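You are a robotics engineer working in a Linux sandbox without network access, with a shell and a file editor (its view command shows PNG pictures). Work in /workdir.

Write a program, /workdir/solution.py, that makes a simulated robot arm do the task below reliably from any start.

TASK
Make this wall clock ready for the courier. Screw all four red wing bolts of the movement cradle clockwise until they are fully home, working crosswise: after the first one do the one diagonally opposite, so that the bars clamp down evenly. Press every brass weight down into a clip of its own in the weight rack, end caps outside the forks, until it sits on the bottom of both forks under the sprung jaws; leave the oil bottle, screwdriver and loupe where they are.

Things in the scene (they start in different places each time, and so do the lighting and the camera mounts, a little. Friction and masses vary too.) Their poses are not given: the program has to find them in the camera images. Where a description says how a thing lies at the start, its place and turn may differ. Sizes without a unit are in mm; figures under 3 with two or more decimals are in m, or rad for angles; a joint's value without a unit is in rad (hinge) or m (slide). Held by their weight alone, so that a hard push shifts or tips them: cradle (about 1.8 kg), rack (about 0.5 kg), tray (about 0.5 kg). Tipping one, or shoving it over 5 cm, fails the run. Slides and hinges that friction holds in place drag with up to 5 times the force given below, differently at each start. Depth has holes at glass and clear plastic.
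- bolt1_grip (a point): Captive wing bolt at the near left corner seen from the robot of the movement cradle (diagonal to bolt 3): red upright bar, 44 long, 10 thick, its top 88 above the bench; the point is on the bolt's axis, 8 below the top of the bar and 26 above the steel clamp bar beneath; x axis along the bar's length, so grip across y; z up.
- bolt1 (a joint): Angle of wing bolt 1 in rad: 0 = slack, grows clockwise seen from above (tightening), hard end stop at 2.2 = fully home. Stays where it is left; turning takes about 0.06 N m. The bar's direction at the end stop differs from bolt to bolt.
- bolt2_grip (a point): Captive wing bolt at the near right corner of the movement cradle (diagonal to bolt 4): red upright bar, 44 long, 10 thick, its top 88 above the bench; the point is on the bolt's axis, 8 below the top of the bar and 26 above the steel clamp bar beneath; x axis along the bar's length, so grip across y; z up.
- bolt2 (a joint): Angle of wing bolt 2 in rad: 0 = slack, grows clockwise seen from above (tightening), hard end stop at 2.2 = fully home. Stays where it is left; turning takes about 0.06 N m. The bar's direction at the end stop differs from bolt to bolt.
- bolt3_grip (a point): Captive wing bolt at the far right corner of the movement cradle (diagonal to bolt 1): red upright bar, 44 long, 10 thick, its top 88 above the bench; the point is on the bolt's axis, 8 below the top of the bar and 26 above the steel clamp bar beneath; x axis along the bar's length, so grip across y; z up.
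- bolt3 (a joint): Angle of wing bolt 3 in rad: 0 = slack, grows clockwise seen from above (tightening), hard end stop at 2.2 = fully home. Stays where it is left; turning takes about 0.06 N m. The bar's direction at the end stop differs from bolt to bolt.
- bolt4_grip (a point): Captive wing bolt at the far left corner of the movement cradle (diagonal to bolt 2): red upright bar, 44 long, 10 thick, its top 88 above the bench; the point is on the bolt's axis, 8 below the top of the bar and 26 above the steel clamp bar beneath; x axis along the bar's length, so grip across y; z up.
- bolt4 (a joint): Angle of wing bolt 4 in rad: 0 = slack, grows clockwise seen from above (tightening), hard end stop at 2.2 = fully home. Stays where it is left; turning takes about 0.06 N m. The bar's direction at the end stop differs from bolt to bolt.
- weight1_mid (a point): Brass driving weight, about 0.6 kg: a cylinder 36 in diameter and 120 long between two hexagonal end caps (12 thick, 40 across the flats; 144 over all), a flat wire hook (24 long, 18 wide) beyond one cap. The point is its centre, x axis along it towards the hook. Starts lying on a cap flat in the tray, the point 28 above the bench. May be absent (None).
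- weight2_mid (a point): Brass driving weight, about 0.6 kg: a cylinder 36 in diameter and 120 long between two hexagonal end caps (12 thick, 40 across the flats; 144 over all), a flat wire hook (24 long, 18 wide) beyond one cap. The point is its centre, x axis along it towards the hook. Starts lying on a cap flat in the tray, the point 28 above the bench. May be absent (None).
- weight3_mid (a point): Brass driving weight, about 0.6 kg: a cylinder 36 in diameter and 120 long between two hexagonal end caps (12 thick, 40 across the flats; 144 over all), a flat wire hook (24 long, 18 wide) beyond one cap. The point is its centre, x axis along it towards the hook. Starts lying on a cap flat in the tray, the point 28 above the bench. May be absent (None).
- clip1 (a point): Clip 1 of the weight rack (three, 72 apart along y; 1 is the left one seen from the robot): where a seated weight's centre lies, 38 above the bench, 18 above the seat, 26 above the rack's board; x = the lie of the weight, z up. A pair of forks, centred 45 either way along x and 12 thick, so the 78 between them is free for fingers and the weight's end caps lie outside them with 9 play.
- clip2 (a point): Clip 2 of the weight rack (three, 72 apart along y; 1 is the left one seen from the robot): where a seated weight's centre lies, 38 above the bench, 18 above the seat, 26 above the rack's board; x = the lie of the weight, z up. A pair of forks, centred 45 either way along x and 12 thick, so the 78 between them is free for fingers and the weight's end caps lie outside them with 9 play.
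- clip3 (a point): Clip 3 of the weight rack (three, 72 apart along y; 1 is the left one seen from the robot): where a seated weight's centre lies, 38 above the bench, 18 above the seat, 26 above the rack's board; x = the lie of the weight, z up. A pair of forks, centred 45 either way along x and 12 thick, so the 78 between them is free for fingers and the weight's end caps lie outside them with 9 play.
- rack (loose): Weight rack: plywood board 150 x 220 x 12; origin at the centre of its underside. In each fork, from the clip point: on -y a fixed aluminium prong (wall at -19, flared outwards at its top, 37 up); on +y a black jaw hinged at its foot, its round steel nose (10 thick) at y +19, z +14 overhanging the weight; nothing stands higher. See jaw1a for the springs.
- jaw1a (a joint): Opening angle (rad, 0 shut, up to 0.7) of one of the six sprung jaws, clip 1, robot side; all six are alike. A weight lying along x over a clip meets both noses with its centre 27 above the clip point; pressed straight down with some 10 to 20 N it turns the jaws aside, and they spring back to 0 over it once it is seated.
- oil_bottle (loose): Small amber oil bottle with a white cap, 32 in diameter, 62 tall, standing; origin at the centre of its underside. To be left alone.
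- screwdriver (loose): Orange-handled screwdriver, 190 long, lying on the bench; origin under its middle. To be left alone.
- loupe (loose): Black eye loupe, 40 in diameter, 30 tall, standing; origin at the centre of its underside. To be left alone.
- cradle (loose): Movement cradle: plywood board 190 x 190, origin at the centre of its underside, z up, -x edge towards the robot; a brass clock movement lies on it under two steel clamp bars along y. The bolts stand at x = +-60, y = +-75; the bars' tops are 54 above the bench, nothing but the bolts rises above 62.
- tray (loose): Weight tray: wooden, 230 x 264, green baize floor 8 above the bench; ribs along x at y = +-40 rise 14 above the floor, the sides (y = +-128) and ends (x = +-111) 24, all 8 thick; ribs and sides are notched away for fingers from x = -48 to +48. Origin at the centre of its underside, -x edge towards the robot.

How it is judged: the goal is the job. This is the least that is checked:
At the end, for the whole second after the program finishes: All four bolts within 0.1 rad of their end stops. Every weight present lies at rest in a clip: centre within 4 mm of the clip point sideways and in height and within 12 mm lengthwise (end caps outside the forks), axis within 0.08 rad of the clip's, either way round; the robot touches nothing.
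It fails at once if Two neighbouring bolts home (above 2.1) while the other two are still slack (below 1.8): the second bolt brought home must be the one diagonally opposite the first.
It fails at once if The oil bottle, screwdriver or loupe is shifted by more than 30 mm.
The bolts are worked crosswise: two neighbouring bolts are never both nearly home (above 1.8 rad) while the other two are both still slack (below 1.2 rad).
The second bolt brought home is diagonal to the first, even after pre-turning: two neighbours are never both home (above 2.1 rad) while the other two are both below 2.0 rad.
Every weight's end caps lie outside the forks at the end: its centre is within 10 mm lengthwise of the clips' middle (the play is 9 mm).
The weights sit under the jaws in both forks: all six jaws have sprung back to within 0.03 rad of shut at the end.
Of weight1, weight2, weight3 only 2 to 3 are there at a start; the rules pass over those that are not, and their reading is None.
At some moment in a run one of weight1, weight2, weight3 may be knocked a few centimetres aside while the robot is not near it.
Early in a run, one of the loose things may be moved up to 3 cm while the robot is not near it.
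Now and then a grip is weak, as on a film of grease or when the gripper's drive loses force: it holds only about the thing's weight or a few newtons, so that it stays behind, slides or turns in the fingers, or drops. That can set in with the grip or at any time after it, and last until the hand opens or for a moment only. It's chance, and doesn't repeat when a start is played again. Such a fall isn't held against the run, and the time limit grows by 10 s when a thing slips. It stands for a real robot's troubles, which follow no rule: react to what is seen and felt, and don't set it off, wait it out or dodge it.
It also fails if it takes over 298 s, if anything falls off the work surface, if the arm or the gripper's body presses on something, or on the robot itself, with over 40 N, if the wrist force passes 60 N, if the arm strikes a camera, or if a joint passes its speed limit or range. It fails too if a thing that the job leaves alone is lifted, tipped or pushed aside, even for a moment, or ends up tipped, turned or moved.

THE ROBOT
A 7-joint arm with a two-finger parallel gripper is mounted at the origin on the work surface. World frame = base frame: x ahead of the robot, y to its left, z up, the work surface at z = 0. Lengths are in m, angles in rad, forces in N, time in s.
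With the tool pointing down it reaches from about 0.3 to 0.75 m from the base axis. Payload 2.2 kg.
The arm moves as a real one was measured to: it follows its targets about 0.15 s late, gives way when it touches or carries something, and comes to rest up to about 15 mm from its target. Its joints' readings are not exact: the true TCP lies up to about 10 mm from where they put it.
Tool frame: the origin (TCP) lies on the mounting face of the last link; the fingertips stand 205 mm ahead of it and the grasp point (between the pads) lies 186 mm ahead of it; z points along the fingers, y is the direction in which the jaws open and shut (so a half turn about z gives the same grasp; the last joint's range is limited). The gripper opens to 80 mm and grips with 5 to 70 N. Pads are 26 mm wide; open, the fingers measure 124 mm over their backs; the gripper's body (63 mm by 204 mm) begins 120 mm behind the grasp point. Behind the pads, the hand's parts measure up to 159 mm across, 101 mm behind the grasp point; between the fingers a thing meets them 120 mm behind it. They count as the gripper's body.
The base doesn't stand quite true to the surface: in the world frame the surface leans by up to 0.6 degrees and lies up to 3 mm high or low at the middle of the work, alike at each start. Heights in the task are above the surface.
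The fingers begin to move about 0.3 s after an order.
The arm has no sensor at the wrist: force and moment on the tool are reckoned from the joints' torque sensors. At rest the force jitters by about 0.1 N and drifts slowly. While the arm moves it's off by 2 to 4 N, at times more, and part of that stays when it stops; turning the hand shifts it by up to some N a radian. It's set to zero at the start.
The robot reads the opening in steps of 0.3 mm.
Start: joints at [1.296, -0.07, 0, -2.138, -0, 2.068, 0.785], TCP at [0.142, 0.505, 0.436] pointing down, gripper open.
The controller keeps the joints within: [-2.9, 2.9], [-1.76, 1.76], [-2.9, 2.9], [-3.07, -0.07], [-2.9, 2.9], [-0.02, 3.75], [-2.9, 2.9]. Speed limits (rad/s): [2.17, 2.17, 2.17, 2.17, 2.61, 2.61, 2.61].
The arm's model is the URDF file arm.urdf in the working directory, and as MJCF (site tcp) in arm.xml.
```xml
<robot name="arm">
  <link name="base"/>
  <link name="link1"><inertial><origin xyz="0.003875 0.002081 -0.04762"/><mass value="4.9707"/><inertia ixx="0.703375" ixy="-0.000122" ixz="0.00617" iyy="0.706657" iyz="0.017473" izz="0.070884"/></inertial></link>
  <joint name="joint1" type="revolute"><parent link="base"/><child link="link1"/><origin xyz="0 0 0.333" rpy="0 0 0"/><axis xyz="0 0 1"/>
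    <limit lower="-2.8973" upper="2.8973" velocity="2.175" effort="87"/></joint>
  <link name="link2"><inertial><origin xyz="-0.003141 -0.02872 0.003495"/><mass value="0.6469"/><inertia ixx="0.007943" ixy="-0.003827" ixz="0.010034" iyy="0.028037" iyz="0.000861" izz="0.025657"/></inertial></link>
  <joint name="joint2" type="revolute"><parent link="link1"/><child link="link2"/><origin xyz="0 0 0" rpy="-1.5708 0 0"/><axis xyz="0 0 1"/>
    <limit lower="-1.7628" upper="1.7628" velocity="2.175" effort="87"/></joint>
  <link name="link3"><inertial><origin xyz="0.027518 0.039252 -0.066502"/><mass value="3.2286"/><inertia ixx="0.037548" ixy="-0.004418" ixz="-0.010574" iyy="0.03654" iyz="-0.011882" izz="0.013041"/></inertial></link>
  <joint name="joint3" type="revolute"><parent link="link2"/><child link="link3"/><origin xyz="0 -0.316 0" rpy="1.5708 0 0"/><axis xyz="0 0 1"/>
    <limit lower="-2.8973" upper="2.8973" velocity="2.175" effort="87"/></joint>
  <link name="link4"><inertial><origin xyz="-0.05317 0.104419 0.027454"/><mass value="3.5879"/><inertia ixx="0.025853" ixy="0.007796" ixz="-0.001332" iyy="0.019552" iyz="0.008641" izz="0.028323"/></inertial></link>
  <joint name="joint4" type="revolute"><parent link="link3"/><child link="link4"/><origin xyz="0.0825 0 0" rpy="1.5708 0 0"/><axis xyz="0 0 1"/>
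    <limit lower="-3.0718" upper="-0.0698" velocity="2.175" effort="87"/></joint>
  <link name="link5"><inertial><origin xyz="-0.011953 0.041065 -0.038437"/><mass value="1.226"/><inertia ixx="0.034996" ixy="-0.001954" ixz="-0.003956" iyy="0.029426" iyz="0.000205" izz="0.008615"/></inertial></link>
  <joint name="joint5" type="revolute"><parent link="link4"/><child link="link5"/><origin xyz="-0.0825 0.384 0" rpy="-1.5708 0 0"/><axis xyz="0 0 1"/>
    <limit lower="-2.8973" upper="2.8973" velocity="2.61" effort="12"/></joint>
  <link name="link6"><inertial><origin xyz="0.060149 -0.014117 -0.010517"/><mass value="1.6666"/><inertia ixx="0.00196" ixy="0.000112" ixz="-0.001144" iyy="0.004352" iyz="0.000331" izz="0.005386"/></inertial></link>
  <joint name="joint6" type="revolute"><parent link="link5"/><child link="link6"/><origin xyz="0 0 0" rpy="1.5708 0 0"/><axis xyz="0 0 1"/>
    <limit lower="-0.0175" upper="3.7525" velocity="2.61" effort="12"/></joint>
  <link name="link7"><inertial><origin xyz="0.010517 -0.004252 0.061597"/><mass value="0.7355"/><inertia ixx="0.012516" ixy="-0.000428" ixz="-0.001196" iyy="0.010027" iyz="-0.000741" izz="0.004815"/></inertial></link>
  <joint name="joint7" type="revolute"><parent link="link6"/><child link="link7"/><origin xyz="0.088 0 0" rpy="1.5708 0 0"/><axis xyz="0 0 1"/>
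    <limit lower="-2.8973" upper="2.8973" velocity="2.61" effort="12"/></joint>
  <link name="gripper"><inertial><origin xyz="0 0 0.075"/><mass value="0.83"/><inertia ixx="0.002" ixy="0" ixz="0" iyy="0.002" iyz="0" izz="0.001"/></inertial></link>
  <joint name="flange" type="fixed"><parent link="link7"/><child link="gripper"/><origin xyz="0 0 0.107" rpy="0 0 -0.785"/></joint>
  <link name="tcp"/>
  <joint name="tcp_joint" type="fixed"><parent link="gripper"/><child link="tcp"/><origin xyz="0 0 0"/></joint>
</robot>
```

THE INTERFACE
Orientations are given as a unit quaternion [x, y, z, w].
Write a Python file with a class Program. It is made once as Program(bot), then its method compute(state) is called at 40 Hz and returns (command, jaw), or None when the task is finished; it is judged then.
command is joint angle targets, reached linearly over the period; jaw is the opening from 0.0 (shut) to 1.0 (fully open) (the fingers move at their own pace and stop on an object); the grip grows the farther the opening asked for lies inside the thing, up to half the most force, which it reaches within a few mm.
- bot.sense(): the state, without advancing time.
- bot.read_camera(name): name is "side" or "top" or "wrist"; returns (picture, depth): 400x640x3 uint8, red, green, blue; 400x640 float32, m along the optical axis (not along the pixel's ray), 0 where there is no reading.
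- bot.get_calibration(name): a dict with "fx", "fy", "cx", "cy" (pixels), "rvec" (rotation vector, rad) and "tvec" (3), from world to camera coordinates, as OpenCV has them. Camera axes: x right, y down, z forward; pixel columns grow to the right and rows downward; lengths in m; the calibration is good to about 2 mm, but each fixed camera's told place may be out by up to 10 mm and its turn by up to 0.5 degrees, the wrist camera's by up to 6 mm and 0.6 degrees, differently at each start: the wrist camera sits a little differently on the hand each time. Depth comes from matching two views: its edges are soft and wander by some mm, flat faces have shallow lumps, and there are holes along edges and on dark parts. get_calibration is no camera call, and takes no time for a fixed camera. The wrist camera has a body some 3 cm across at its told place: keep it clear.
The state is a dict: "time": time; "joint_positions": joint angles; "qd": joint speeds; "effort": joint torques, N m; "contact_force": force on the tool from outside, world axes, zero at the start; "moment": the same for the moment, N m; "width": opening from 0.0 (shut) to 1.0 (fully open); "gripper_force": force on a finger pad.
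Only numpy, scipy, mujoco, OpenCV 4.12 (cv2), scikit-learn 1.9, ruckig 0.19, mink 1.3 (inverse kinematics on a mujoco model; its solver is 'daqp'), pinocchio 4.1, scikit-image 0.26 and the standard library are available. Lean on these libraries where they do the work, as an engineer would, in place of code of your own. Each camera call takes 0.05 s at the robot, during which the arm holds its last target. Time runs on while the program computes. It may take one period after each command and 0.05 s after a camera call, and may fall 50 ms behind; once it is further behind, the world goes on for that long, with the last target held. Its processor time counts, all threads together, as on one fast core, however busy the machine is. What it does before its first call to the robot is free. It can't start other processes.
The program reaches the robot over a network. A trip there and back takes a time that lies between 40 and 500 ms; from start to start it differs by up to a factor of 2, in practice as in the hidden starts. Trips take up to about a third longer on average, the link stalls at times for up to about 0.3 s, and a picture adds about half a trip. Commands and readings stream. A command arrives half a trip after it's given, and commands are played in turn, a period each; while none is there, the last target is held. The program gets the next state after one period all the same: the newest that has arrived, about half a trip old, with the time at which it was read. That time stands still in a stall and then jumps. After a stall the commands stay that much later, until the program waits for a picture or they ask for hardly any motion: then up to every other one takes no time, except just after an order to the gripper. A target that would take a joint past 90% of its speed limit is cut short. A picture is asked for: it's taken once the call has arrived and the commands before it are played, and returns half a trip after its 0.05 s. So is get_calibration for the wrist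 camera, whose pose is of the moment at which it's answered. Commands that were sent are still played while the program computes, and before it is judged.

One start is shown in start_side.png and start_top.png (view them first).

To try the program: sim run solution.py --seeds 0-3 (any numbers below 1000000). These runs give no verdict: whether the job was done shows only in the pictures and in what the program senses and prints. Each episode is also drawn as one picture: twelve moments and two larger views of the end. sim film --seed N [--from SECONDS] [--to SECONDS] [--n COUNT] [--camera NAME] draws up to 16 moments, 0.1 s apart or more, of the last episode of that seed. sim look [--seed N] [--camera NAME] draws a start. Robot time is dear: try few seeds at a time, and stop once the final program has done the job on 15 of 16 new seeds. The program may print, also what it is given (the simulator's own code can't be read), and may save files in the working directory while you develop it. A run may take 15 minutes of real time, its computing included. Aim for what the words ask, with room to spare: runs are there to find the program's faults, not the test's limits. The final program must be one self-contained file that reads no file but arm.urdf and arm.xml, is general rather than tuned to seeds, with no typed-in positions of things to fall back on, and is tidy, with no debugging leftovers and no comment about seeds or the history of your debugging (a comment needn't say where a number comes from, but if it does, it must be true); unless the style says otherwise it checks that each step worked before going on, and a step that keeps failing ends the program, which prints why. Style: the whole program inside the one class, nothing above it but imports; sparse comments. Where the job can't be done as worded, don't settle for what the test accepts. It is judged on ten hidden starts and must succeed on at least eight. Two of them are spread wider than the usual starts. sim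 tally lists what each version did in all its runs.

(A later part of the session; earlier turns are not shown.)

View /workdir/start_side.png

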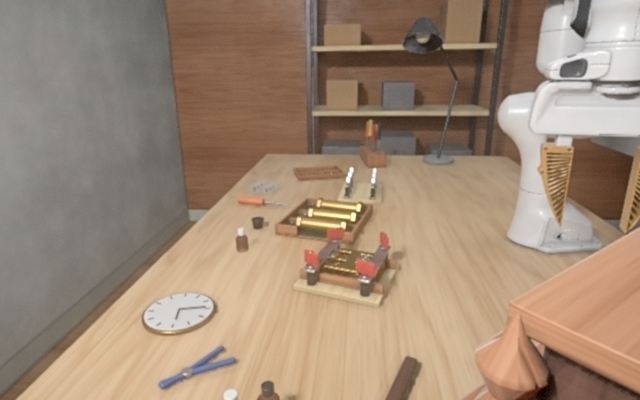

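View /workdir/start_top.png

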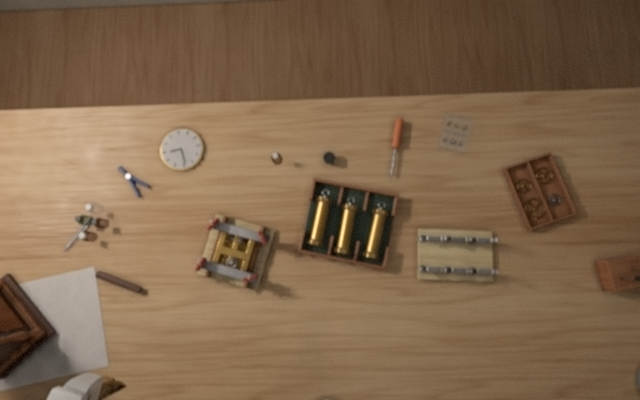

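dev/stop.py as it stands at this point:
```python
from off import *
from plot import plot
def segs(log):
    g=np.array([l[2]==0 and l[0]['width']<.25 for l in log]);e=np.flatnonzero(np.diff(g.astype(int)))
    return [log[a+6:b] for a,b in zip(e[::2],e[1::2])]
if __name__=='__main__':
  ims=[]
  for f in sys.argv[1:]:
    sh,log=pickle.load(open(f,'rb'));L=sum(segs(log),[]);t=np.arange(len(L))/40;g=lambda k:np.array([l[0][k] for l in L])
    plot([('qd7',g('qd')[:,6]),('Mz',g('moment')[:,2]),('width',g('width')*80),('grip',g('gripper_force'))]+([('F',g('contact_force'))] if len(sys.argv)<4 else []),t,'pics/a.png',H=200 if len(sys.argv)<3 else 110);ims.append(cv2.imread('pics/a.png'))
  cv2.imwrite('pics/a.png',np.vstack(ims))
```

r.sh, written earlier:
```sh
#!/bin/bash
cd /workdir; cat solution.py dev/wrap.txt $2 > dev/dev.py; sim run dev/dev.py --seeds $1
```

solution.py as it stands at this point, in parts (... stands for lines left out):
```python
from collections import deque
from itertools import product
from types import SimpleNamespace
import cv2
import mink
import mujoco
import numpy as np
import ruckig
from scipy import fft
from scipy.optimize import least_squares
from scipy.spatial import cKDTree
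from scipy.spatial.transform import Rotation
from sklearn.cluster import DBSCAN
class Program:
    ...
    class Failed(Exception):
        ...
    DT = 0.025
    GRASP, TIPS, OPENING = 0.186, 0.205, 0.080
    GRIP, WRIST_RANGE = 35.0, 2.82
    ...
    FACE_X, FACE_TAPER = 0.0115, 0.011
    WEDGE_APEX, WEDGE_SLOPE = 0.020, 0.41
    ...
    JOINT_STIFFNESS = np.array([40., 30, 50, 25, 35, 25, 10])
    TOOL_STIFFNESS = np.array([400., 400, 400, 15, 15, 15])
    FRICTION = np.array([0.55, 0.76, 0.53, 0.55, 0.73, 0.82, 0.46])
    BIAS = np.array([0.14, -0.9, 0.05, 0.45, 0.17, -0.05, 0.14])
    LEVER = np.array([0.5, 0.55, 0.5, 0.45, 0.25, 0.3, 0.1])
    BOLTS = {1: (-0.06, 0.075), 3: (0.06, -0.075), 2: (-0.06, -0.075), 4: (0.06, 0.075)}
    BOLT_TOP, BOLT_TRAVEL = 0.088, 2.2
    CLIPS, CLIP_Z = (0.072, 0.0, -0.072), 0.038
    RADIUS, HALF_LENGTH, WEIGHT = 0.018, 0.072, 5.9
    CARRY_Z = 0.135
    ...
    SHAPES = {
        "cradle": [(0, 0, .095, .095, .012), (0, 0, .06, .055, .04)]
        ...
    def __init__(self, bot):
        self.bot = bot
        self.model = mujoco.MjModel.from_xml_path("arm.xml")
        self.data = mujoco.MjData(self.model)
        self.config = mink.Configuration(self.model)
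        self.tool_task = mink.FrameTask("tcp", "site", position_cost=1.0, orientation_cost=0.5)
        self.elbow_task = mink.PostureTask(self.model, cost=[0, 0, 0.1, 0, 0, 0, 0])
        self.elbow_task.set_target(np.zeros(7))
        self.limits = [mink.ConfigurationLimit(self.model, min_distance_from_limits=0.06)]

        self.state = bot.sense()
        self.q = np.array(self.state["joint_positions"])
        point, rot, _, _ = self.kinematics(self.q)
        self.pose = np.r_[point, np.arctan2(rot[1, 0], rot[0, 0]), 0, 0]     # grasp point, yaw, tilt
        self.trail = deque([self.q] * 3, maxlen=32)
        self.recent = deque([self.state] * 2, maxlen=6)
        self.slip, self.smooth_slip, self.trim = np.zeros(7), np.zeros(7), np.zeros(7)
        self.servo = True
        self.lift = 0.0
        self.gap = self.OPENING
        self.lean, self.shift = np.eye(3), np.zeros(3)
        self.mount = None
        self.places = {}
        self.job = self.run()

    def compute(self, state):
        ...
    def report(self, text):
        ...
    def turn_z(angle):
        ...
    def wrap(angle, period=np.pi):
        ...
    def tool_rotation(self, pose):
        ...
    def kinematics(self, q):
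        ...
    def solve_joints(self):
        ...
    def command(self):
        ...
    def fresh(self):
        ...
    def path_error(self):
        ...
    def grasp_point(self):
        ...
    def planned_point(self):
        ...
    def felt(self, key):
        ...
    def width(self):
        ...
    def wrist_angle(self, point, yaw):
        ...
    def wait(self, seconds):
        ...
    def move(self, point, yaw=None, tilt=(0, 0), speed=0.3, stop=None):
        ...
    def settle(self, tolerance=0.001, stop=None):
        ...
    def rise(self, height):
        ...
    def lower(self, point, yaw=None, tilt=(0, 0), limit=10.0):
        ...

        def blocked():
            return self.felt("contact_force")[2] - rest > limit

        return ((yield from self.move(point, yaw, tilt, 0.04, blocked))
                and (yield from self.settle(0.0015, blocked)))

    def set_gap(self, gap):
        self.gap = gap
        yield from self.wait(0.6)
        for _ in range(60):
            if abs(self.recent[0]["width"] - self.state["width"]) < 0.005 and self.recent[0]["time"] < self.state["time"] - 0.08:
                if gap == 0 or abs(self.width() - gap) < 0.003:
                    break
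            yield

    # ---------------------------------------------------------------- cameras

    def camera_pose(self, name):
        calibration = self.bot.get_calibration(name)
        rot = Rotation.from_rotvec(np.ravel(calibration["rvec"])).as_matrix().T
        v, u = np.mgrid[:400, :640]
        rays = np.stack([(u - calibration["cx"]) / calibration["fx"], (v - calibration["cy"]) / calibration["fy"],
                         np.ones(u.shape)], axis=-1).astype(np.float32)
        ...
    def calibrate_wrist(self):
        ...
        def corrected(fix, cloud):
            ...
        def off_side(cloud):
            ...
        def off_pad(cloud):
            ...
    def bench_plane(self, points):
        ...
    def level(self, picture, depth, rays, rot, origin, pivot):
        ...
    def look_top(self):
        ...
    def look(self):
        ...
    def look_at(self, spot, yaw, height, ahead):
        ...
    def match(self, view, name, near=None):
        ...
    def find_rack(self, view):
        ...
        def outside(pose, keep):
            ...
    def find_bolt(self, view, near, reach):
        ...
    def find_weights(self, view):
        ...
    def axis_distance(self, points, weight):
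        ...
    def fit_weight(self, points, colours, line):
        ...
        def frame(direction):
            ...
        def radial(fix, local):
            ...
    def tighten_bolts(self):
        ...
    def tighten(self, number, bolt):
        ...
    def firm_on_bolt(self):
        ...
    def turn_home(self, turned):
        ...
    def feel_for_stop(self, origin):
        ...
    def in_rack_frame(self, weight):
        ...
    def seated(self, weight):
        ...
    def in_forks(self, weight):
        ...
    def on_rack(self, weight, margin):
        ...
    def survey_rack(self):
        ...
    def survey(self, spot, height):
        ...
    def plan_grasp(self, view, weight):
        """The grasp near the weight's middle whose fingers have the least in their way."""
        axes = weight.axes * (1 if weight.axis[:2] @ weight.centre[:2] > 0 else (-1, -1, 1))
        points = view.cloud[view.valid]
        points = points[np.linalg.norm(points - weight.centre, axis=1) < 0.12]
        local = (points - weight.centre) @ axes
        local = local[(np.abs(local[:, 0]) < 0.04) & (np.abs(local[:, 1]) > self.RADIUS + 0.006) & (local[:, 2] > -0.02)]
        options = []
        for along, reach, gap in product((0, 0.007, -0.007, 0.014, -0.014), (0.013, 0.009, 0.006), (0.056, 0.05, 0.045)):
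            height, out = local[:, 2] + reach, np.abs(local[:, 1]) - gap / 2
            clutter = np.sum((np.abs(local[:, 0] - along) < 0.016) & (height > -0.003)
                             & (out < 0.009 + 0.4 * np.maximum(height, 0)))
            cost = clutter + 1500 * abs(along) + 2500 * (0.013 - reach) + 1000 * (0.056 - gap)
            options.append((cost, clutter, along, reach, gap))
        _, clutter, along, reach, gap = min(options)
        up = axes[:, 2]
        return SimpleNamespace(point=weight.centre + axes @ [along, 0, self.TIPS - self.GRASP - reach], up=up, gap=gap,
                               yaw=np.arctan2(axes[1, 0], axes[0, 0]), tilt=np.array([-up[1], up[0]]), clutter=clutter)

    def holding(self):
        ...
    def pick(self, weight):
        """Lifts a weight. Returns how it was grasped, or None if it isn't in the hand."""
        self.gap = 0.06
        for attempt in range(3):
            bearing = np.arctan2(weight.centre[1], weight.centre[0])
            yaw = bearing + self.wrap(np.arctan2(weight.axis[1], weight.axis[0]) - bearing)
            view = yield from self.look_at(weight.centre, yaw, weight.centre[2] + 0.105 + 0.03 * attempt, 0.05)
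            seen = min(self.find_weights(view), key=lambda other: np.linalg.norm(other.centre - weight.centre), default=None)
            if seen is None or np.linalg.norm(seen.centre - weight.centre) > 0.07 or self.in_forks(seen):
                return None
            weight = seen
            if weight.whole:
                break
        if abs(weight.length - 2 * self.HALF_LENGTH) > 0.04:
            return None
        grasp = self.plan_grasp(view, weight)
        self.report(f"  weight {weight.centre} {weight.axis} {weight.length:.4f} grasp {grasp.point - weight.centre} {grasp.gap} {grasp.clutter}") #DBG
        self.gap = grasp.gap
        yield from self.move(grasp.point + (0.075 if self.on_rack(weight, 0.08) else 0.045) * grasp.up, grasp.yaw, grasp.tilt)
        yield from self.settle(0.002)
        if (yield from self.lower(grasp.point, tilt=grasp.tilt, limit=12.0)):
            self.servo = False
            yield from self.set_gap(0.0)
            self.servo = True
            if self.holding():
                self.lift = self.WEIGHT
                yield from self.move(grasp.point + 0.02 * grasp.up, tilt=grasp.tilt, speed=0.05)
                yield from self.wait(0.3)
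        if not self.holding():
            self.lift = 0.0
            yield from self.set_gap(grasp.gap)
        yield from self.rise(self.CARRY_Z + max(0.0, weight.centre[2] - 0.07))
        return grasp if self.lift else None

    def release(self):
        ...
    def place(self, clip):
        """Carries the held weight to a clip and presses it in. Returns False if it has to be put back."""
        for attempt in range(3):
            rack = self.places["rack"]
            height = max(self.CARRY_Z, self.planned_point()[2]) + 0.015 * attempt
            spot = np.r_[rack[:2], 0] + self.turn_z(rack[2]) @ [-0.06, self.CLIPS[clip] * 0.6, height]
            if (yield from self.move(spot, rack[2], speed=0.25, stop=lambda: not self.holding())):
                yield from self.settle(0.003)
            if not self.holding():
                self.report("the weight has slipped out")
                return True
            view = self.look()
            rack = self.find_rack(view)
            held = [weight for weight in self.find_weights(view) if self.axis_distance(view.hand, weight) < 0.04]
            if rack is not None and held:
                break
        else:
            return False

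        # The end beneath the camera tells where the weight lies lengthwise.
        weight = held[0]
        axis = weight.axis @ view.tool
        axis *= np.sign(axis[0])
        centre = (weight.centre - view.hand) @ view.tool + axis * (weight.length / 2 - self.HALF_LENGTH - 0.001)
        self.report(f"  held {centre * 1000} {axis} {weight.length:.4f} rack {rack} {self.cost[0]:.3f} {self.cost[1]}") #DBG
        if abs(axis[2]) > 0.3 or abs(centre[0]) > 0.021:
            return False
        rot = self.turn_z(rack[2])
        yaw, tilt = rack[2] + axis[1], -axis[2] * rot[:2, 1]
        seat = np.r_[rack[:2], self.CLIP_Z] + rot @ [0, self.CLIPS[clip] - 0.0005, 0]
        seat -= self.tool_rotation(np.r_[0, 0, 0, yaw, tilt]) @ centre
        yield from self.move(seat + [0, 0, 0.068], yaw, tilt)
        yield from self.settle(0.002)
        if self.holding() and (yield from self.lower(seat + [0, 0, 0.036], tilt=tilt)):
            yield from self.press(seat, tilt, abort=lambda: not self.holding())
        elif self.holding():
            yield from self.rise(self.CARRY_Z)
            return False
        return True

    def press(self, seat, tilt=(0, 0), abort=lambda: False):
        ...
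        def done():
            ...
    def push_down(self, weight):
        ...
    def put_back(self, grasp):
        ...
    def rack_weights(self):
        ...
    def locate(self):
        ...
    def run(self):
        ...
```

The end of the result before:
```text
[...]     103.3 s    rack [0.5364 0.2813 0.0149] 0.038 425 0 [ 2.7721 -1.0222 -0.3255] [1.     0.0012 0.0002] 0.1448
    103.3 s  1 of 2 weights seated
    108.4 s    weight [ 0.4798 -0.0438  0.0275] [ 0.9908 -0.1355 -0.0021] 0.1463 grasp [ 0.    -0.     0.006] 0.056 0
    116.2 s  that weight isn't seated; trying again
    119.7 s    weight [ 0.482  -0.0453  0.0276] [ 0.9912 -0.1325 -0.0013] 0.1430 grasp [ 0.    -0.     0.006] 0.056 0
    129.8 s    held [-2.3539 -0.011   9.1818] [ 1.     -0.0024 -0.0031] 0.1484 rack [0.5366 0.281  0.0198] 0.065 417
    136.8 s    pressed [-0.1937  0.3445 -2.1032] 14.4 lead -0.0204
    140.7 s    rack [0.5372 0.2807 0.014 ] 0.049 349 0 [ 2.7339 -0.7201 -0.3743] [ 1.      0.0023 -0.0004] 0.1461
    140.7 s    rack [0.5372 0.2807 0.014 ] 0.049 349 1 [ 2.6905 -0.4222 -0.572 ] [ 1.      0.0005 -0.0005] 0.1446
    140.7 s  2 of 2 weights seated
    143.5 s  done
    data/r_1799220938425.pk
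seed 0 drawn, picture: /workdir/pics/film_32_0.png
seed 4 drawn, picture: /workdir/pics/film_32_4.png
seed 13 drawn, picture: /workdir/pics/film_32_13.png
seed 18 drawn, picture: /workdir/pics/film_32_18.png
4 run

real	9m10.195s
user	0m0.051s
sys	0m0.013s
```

```bash
cd /workdir; python dev/plot.py data/r_1799221047460.pk 103 122 pics/a.png;  python dev/plot.py data/r_1799220938425.pk 108 127 pics/b.png; python dev/plot.py data/r_1799221020073.pk 139 150 pics/c.png; python dev/stop.py data/r_1799221047460.pk >/dev/null; python dev/plot.py data/r_1799221047460.pk 103 122 pics/a.png; python -c "
import cv2,numpy as np
cv2.imwrite('pics/a.png',np.vstack([cv2.imread(f'pics/{n}.png')[510:] for n in 'ab']))"
```

View /workdir/pics/a.png

View /workdir/pics/c.png

View /workdir/pics/film_32_13.png

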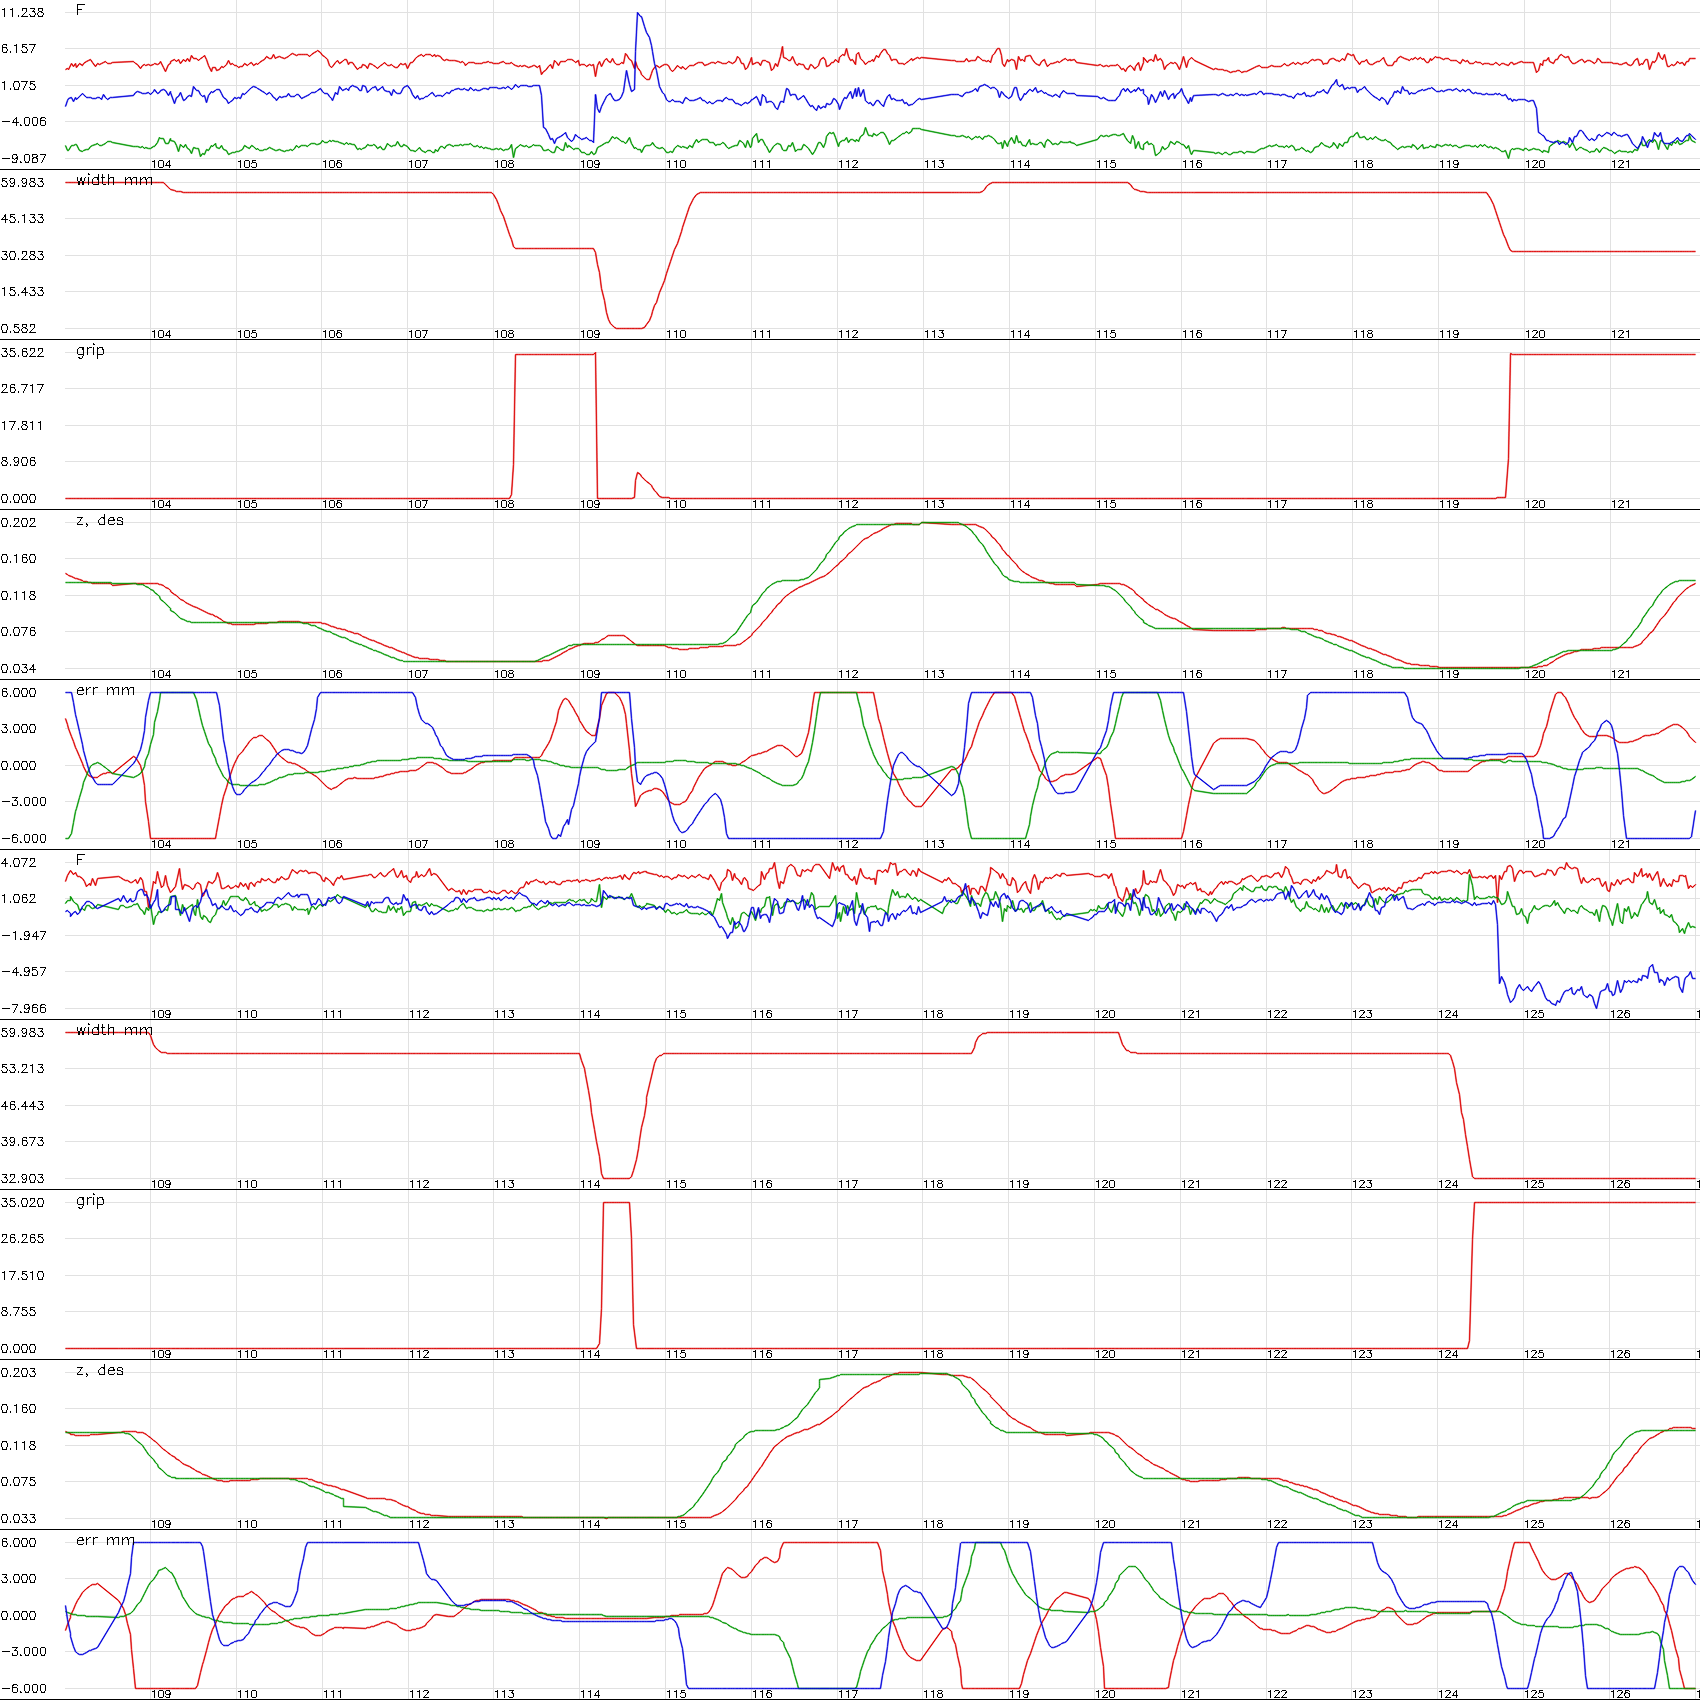

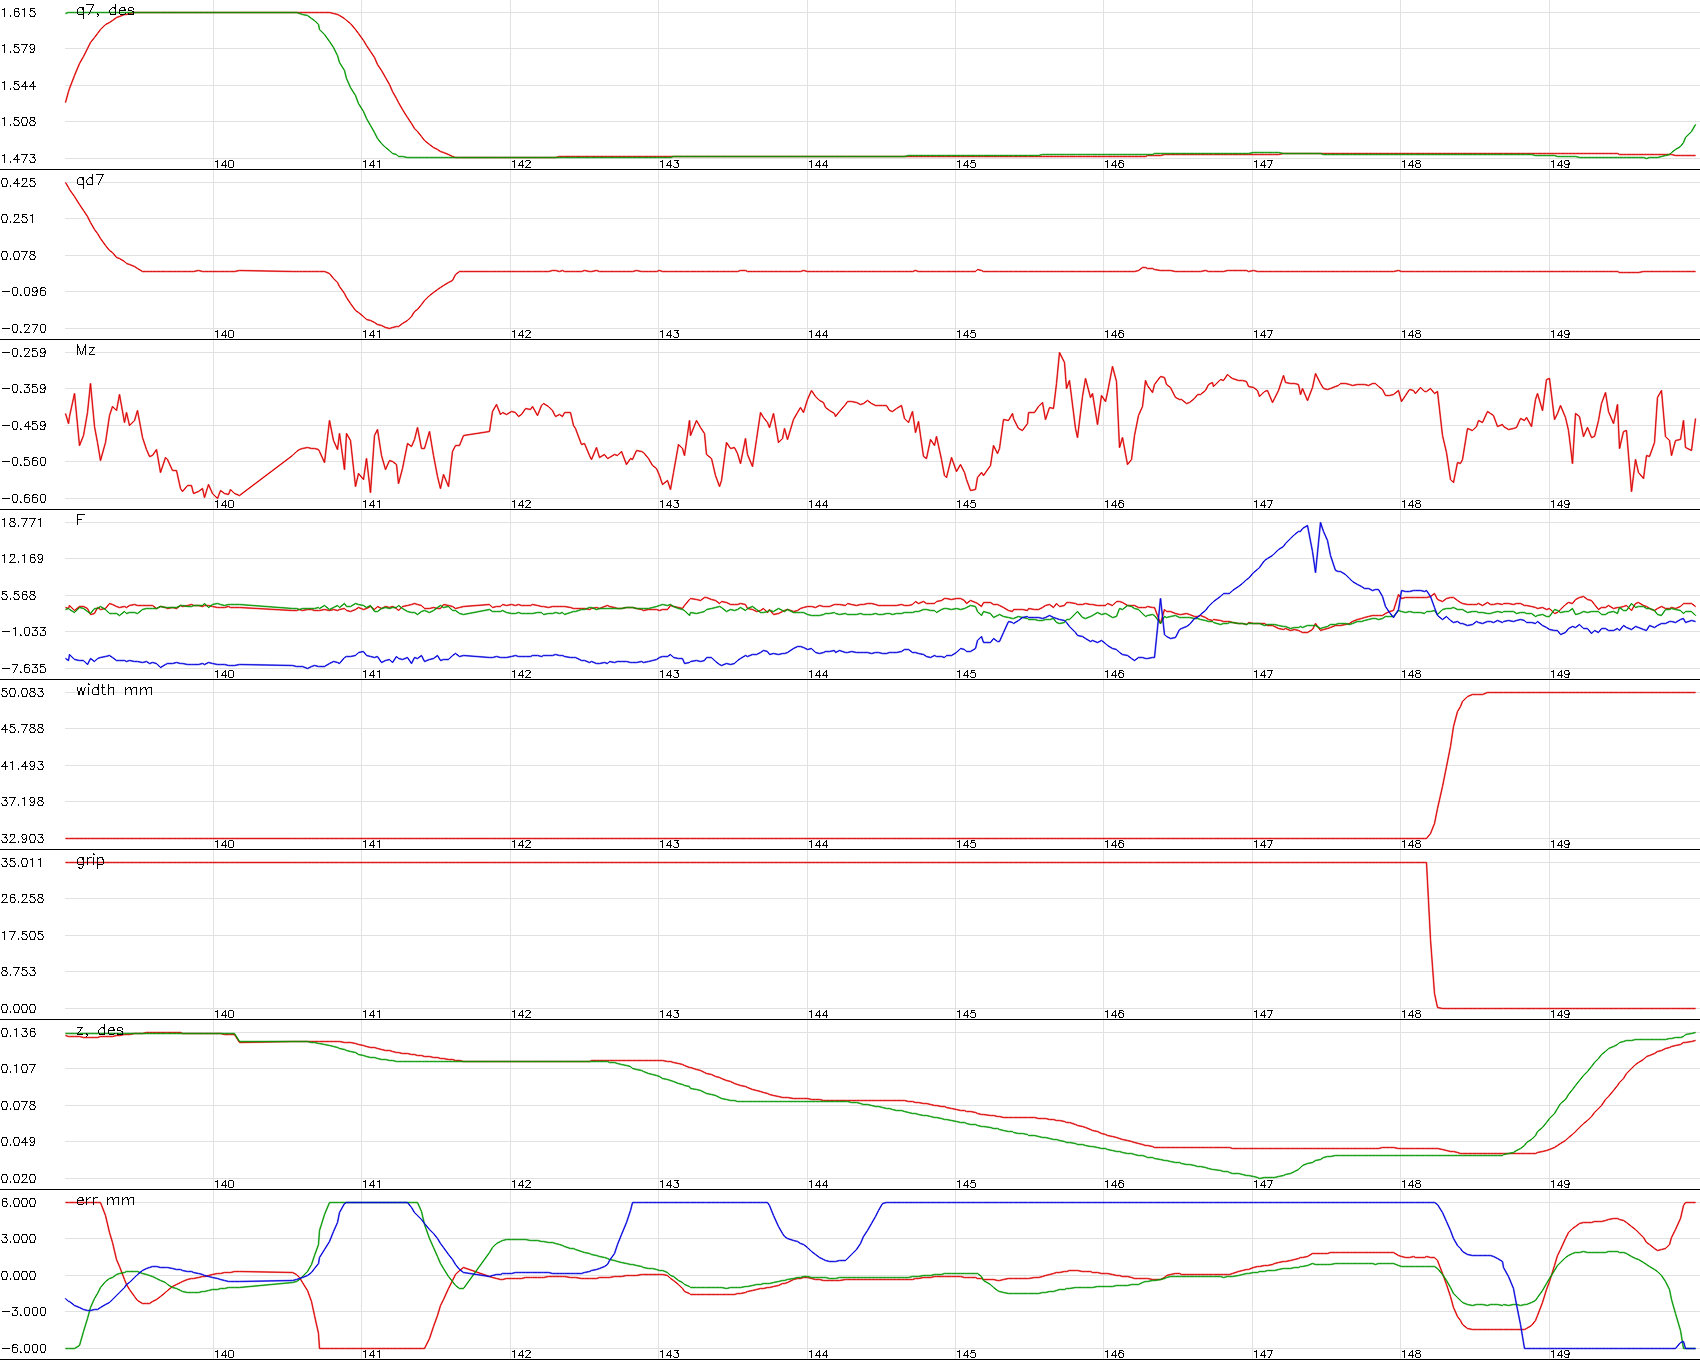

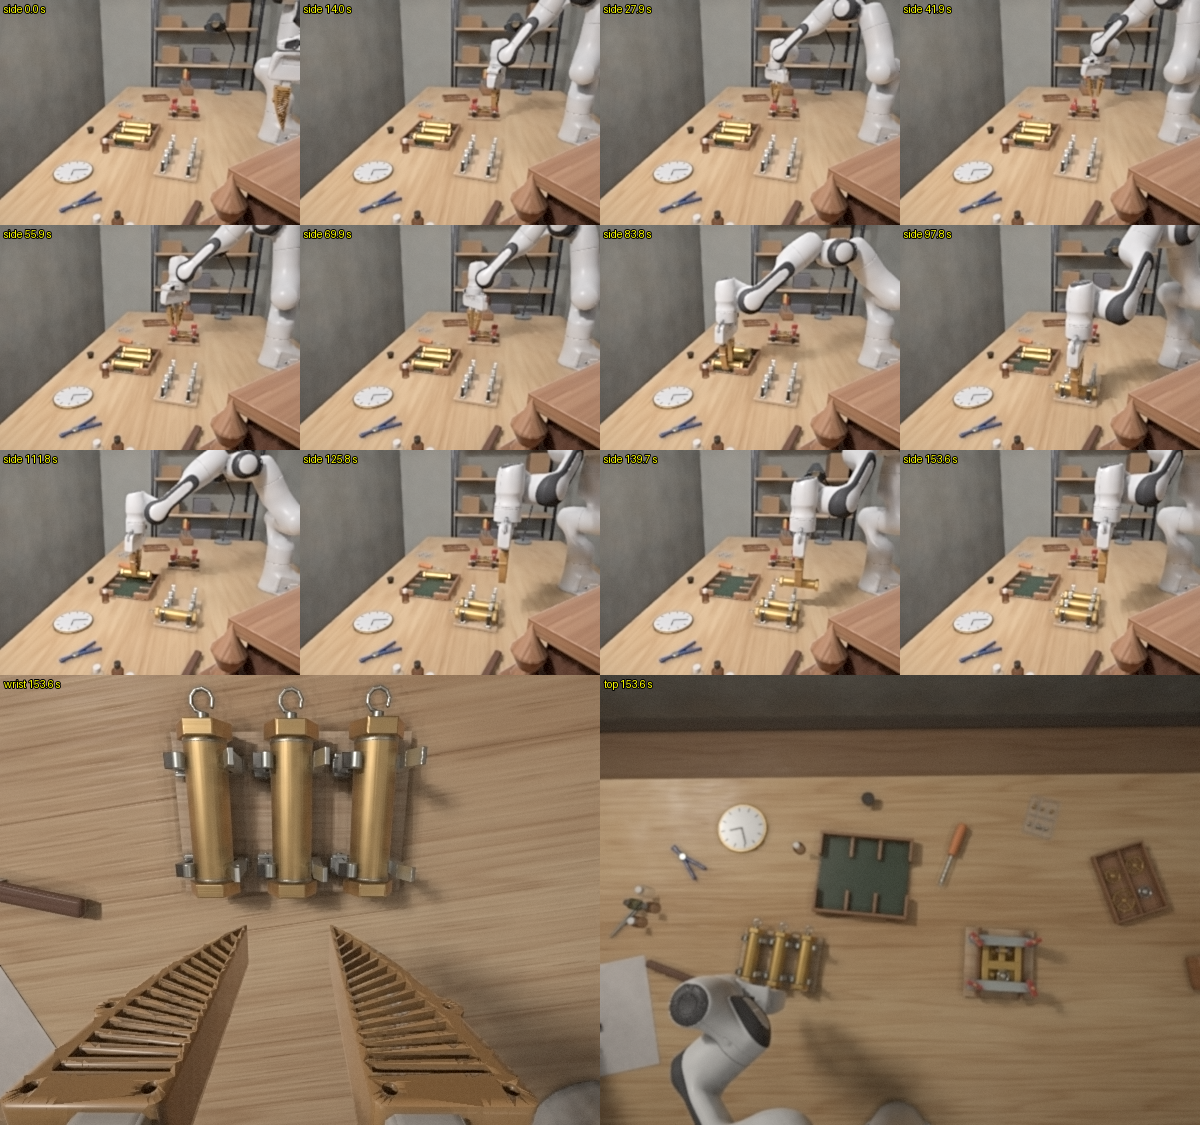

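```bash
cd /workdir; python - <<'E'
s=open('solution.py').read()
def R(a,b):
    global s
    assert s.count(a)==1,(a,s.count(a)); s=s.replace(a,b)
a=s.index("    def set_gap");b=s.index("    # ---------------------------------------------------------------- cameras")
s=s[:a]+'''    def set_gap(self, gap):
        """Waits until the fingers have reached the gap, or have shut on something."""
        self.gap = gap
        steady = 0
        for _ in range(120):
            yield
            there = abs(self.width() - gap) < 0.003 or (gap == 0 and self.state["gripper_force"] > 2)
            steady = steady + self.fresh() if there and abs(self.recent[-2]["width"] - self.state["width"]) < 0.005 else 0
            if steady > 4:
                return

'''+s[b:]
R("(0.013, 0.009, 0.006)","(0.013, 0.01)")
R("self.HALF_LENGTH - 0.001)","self.HALF_LENGTH + 0.001)")
R("""            self.lift = 0.0
            yield from self.set_gap(grasp.gap)
""","""            self.lift = 0.0
            if self.width() < 0.018:
                self.report("the weight has slipped out")
            else:
                yield from self.set_gap(grasp.gap)
""")
open('solution.py','w').write(s)
E
cat > dev/inj.txt <<'E'
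import random as _r
def _skip(s):
    s.n=0; s.drop=0; s.k=_r.SystemRandom(); s.plan=[s.k.uniform(.35,.7),'nose',s.k.uniform(.85,1.0),'over']; s.k.shuffle(s.plan); print(s.plan)
    yield
Program.tighten_bolts=_skip
_place=Program.place; _press=Program.press; _lower=Program.lower
def _pl(s,clip):
    s.mode=s.plan.pop() if s.plan else None; a=s.planned_point()[:2]; b=s.places['rack'][:2]+[-.06,s.CLIPS[clip]*.6]
    g=_place(s,clip)
    while True:
        try: next(g)
        except StopIteration as e: return e.value
        p=s.planned_point()
        if isinstance(s.mode,float) and np.linalg.norm(p[:2]-a)>s.mode*.95*np.linalg.norm(b-a) and s.gap==0: s.gap=.06; s.report('INJECT drop')
        if s.mode=='over' and p[2]<.122 and s.gap==0 and np.linalg.norm(p[:2]-s.places['rack'][:2])<.12: s.gap=.06; s.report('INJECT drop over')
        yield
def _pr(s,seat,tilt=(0,0),abort=lambda:False):
    if s.mode=='nose':
        s.mode=None; s.report('INJECT nose'); yield from s.move(seat+[0,0,.028],speed=.02); yield from s.wait(.5); return
    yield from _press(s,seat,tilt,abort)
Program.place=_pl; Program.press=_pr
E
time dev/r.sh 20,21,12,25 dev/inj.txt | cut -c 1-170
```

```text
seed 20: ran (46.95 s, 1.12 s of it while the program computed)
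  peaks (forces smoothed over 0.04 s; joint_speed as a share of its limit): {'wrist_N': 7.41, 'joint_speed': 0.28}
  printed:
    ['nose', 0.9838891288897793, 0.6142138272979534, 'over']
      8.7 s    weight [ 0.5022 -0.1104  0.0282] [ 0.8761 -0.4821  0.0007] 0.1462 grasp [-0.     0.     0.006] 0.056 0
     18.6 s    held [0.6784 0.2976 8.1719] [ 1.     -0.0014  0.0005] 0.1491 rack [0.4742 0.2641 0.1348] 0.068 298
     19.3 s  INJECT drop over
     24.6 s    rack [0.4713 0.2898 0.1393] 0.045 490 1 [-4.1402 -1.2546  0.2021] [ 1.      0.0022 -0.0012] 0.1466
     24.6 s  1 of 2 weights seated
     29.7 s    weight [ 0.4542 -0.1839  0.0281] [ 0.8906 -0.4547  0.0019] 0.1466 grasp [-0.     0.     0.006] 0.056 0
     39.0 s  INJECT drop
     39.5 s  the weight has slipped out
    Stopped at 45 s: can't make out the rack
    data/r_1799221305667.pk
seed 21: ran (115.45 s, 2.49 s of it while the program computed)
  peaks (forces smoothed over 0.04 s; joint_speed as a share of its limit): {'wrist_N': 13.37, 'joint_speed': 0.33}
  printed:
    ['over', 0.893706702679253, 0.6446929257167913, 'nose']
     11.0 s    weight [ 0.6317 -0.0041  0.0279] [ 0.8992  0.4375 -0.0016] 0.1434 grasp [0.    0.    0.006] 0.056 0
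     21.0 s    held [-0.242   0.0916  8.3894] [ 1.      0.0056 -0.0016] 0.1485 rack [ 0.4269 -0.3367 -0.1241] 0.056 581
     24.3 s  INJECT nose
     28.6 s    rack [ 0.4266 -0.3375 -0.126 ] 0.046 445 0 [-6.1605 -0.0772 -0.2549] [ 1.      0.001  -0.0015] 0.1438
     28.6 s  1 of 3 weights seated
     33.5 s    weight [0.5782 0.0699 0.0277] [ 0.8916  0.4528 -0.0024] 0.1456 grasp [0.    0.    0.006] 0.056 0
     39.7 s  the weight has slipped out
     40.7 s  that weight isn't seated; trying again
     45.0 s    weight [0.5814 0.0664 0.0277] [0.8907 0.4546 0.0004] 0.1447 grasp [-0.    -0.     0.006] 0.05 0
     53.2 s  INJECT drop
     53.8 s  the weight has slipped out
     55.9 s    rack [ 0.4265 -0.338  -0.1179] 0.086 355 0 [-1.6952 -2.9325 39.3086] [ 0.9995 -0.0314  0.0013] 0.1458
     55.9 s  that weight isn't seated; trying again
     58.0 s    weight [ 0.4344 -0.2681  0.0775] [ 0.9894 -0.1454 -0.002 ] 0.1444 grasp [ 0.    -0.     0.006] 0.056 0
     66.1 s  INJECT drop
     67.5 s  the weight has slipped out
     69.7 s    rack [ 0.426  -0.338  -0.1172] 0.047 420 0 [-5.2001 -0.2983 -0.2727] [ 0.9999 -0.0138 -0.0017] 0.1436
     69.7 s    rack [ 0.426  -0.338  -0.1172] 0.047 420 1 [-93.6131  -0.6966  -6.4025] [ 0.9904 -0.008   0.1377] 0.1478
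     69.7 s  1 of 3 weights seated
     71.7 s    weight [ 0.3333 -0.3275  0.0317] [ 0.9824 -0.1271  0.1369] 0.1463 grasp [-0.0008  0.0001  0.0059] 0.056 0
     81.1 s    held [ 2.8196 -0.0588  6.5173] [ 0.9996 -0.0266  0.0001] 0.1480 rack [ 0.4267 -0.3378 -0.1125] 0.073 444
     81.8 s  INJECT drop over
     86.6 s    rack [ 0.427  -0.3397 -0.1055] 0.048 370 0 [-5.2488 -0.47   -0.2375] [ 0.9999 -0.0169 -0.    ] 0.1457
     86.6 s    rack [ 0.427  -0.3397 -0.1055] 0.048 370 1 [-7.9208  0.5593 -0.447 ] [ 1.     -0.0047 -0.0013] 0.1456
     86.6 s  2 of 3 weights seated
     92.5 s    weight [0.5741 0.1323 0.0278] [ 0.8891  0.4577 -0.0022] 0.1452 grasp [0.    0.    0.006] 0.056 0
    102.9 s    held [0.8984 0.0554 7.2362] [ 1.      0.0017 -0.0038] 0.1479 rack [ 0.4267 -0.3383 -0.1123] 0.068 291
    109.3 s    pressed [-1.205   0.7002 -1.6135] 14.5 lead -0.0226
    113.4 s    rack [ 0.4265 -0.3391 -0.1061] 0.053 261 2 [-1.3757 -0.4788 -0.2831] [ 0.9999 -0.0115 -0.0019] 0.1453
    113.4 s    rack [ 0.4265 -0.3391 -0.1061] 0.053 261 0 [-4.8024 -0.2426 -0.3569] [ 0.9999 -0.0152 -0.0006] 0.1439
    113.4 s    rack [ 0.4265 -0.3391 -0.1061] 0.053 261 1 [-8.0927  0.9209 -0.4917] [1.     0.0009 0.0014] 0.1463
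    113.4 s  3 of 3 weights seated
    113.4 s  done
    data/r_1799221611020.pk
seed 12: ran (117.23 s, 2.52 s of it while the program computed)
  peaks (forces smoothed over 0.04 s; joint_speed as a share of its limit): {'wrist_N': 14.02, 'joint_speed': 0.37}
  printed:
    [0.94068057256994, 'nose', 'over', 0.3941153509512478]
      8.5 s    weight [0.6916 0.0125 0.0278] [ 0.9087 -0.4174 -0.0014] 0.1460 grasp [ 0.    -0.     0.006] 0.056 0
     14.2 s  the weight has slipped out
     15.2 s  that weight isn't seated; trying again
     19.4 s    weight [ 0.6764 -0.0737  0.0278] [ 0.9111 -0.4122  0.0014] 0.1457 grasp [-0.     0.     0.006] 0.056 0
     27.2 s  INJECT drop
     27.7 s  the weight has slipped out
     30.8 s  that weight isn't seated; trying again
     36.6 s    weight [0.7315 0.0175 0.0279] [ 0.8969 -0.4423 -0.0007] 0.1452 grasp [ 0.    -0.     0.006] 0.056 0
     47.0 s    held [-1.0155  0.0812  7.4932] [ 1.     -0.0027 -0.0046] 0.1487 rack [ 0.4491  0.4032 -0.1257] 0.062 536
     47.6 s  INJECT drop over
     53.4 s    rack [ 0.4496  0.4008 -0.1156] 0.044 442 0 [-5.3788 -1.0897 -0.3302] [ 1.     -0.0086  0.0014] 0.1436
     53.4 s  1 of 3 weights seated
     59.0 s    weight [0.6088 0.3049 0.0197] [ 0.9569 -0.2903  0.    ] 0.1458 grasp [-0.     0.     0.006] 0.056 0
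     67.7 s    held [-0.3653  0.15    7.9476] [ 1.     -0.0036 -0.0033] 0.1478 rack [ 0.4492  0.4007 -0.1165] 0.068 436
     71.1 s  INJECT nose
     75.7 s    rack [ 0.4501  0.4007 -0.1222] 0.056 352 0 [-7.2634 -0.9755 -0.3172] [ 1.     -0.0013  0.002 ] 0.1453
     75.7 s    rack [ 0.4501  0.4007 -0.1222] 0.056 352 1 [-1.5255 -1.0085 -0.4054] [ 1.      0.0033 -0.0004] 0.1455
     75.7 s  2 of 3 weights seated
     81.2 s    weight [ 0.6461 -0.1412  0.0279] [ 0.8757 -0.4828  0.0004] 0.1450 grasp [-0.     0.     0.006] 0.056 0
     90.3 s  INJECT drop
     90.8 s  the weight has slipped out
     93.0 s    rack [ 0.4489  0.3986 -0.1064] 0.052 300 0 [-5.5966 -0.8595 -0.2621] [ 1.     -0.0056  0.001 ] 0.1455
     93.0 s    rack [ 0.4489  0.3986 -0.1064] 0.052 300 1 [-1.0667 -0.7944 -0.4549] [ 1.     -0.0064  0.0004] 0.1464
     93.0 s    rack [ 0.4489  0.3986 -0.1064] 0.052 300 2 [-51.0457  -0.0256  -0.2504] [ 0.9743 -0.0673  0.2151] 0.1162
     93.0 s  that weight isn't seated; trying again
     95.1 s    weight [0.3752 0.3348 0.0344] [ 0.9594 -0.1821  0.2155] 0.1481 grasp [-0.0147  0.0028  0.0028] 0.056 0
    104.8 s    held [13.4942  0.3477  8.3951] [0.9953 0.0011 0.0968] 0.1484 rack [ 0.4491  0.3987 -0.1038] 0.069 264
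    110.8 s    pressed [ 2.4372  1.5658 -1.7467] 14.6 lead -0.0237
    115.2 s    rack [ 0.4487  0.399  -0.1089] 0.050 250 2 [ 3.2818  0.7084 -0.1836] [ 1.      0.0012 -0.0005] 0.1458
    115.2 s    rack [ 0.4487  0.399  -0.1089] 0.050 250 1 [-1.5926 -0.7871 -0.3249] [1.     0.0025 0.    ] 0.1447
    115.2 s    rack [ 0.4487  0.399  -0.1089] 0.050 250 0 [-6.464  -0.9138 -0.3265] [1.     0.0006 0.001 ] 0.1463
    115.2 s  3 of 3 weights seated
    115.2 s  done
    data/r_1799221620234.pk
seed 25: ran (107.29 s, 2.8 s of it while the program computed)
  peaks (forces smoothed over 0.04 s; joint_speed as a share of its limit): {'wrist_N': 13.05, 'joint_speed': 0.44}
  printed:
    [0.8946738184361606, 'nose', 'over', 0.3607094684258648]
     10.1 s    weight [ 0.5929 -0.0784  0.0278] [ 0.9603 -0.2789 -0.0003] 0.1468 grasp [ 0.    -0.     0.006] 0.056 0
     17.4 s  INJECT drop
     17.9 s  the weight has slipped out
     20.1 s  that weight isn't seated; trying again
     25.0 s    weight [ 0.6347 -0.0085  0.0276] [ 0.954  -0.2999  0.0024] 0.1451 grasp [-0.     0.     0.006] 0.056 0
     34.5 s    held [ 0.3187 -0.1731  7.8284] [1.     0.0027 0.0057] 0.1499 rack [ 0.6116 -0.3575  0.1707] 0.057 528
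     35.3 s  INJECT drop over
     41.0 s    rack [ 0.6118 -0.3579  0.1652] 0.038 428 0 [-0.0899 -0.8268 -0.4502] [ 1.      0.0056 -0.0013] 0.1461
     41.0 s  1 of 3 weights seated
     45.9 s    weight [0.6583 0.0698 0.0278] [ 0.9613 -0.2756  0.0003] 0.1444 grasp [-0.     0.     0.006] 0.056 0
     56.1 s    held [ 0.0104 -0.0096  8.1664] [ 1.     -0.0004 -0.0017] 0.1476 rack [ 0.6119 -0.3577  0.1628] 0.071 390
     60.2 s  INJECT nose
     64.6 s    rack [ 0.6118 -0.3572  0.1679] 0.041 374 1 [-4.9691 -0.0615 -0.3315] [ 1.     -0.0026  0.0004] 0.1455
     64.6 s    rack [ 0.6118 -0.3572  0.1679] 0.041 374 0 [-0.2318 -1.0995 -0.4921] [ 1.     -0.002   0.0023] 0.1459
     64.6 s  2 of 3 weights seated
     69.9 s    weight [ 0.5702 -0.1497  0.0198] [ 0.9518 -0.3068  0.    ] 0.1434 grasp [-0.     0.     0.009] 0.045 118
     77.5 s  INJECT drop
     79.4 s  the weight has slipped out
     81.9 s    rack [ 0.612  -0.3606  0.1799] 0.048 326 1 [-3.5614 -0.9188 -0.3874] [ 1.      0.006  -0.0001] 0.1449
     81.9 s    rack [ 0.612  -0.3606  0.1799] 0.048 326 0 [ 1.2337 -1.1833 -0.4908] [ 0.9999  0.0159 -0.0001] 0.1439
     81.9 s    rack [ 0.612  -0.3606  0.1799] 0.048 326 2 [-74.5555  -2.5106  -4.0749] [0.9831 0.0612 0.1726] 0.1122
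     81.9 s  that weight isn't seated; trying again
     84.1 s    weight [ 0.5342 -0.4516  0.0309] [0.9604 0.2281 0.1601] 0.1455 grasp [-0.0009 -0.0002  0.0059] 0.056 0
     94.0 s    held [ 2.7907 -0.0401  6.98  ] [ 0.9998 -0.0186  0.001 ] 0.1489 rack [ 0.612  -0.3607  0.1867] 0.057 267
    101.0 s    pressed [-1.0361  0.9209 -1.6336] 14.1 lead -0.0237
    105.4 s    rack [ 0.6116 -0.3608  0.1845] 0.049 224 1 [-4.3864 -1.0625 -0.2357] [ 1.      0.0046 -0.0001] 0.1458
    105.4 s    rack [ 0.6116 -0.3608  0.1845] 0.049 224 2 [-1.6786 -1.0187 -0.4089] [1.     0.0057 0.0016] 0.1441
    105.4 s    rack [ 0.6116 -0.3608  0.1845] 0.049 224 0 [ 1.0125 -1.1757 -0.4757] [1.     0.0075 0.0014] 0.1454
    105.4 s  3 of 3 weights seated
    105.4 s  done
    data/r_1799221539619.pk
seed 12 drawn, picture: /workdir/pics/film_36_12.png
seed 20 drawn, picture: /workdir/pics/film_36_20.png
seed 21 drawn, picture: /workdir/pics/film_36_21.png
seed 25 drawn, picture: /workdir/pics/film_36_25.png
4 run

real	8m26.664s
user	0m0.099s
sys	0m0.043s
```

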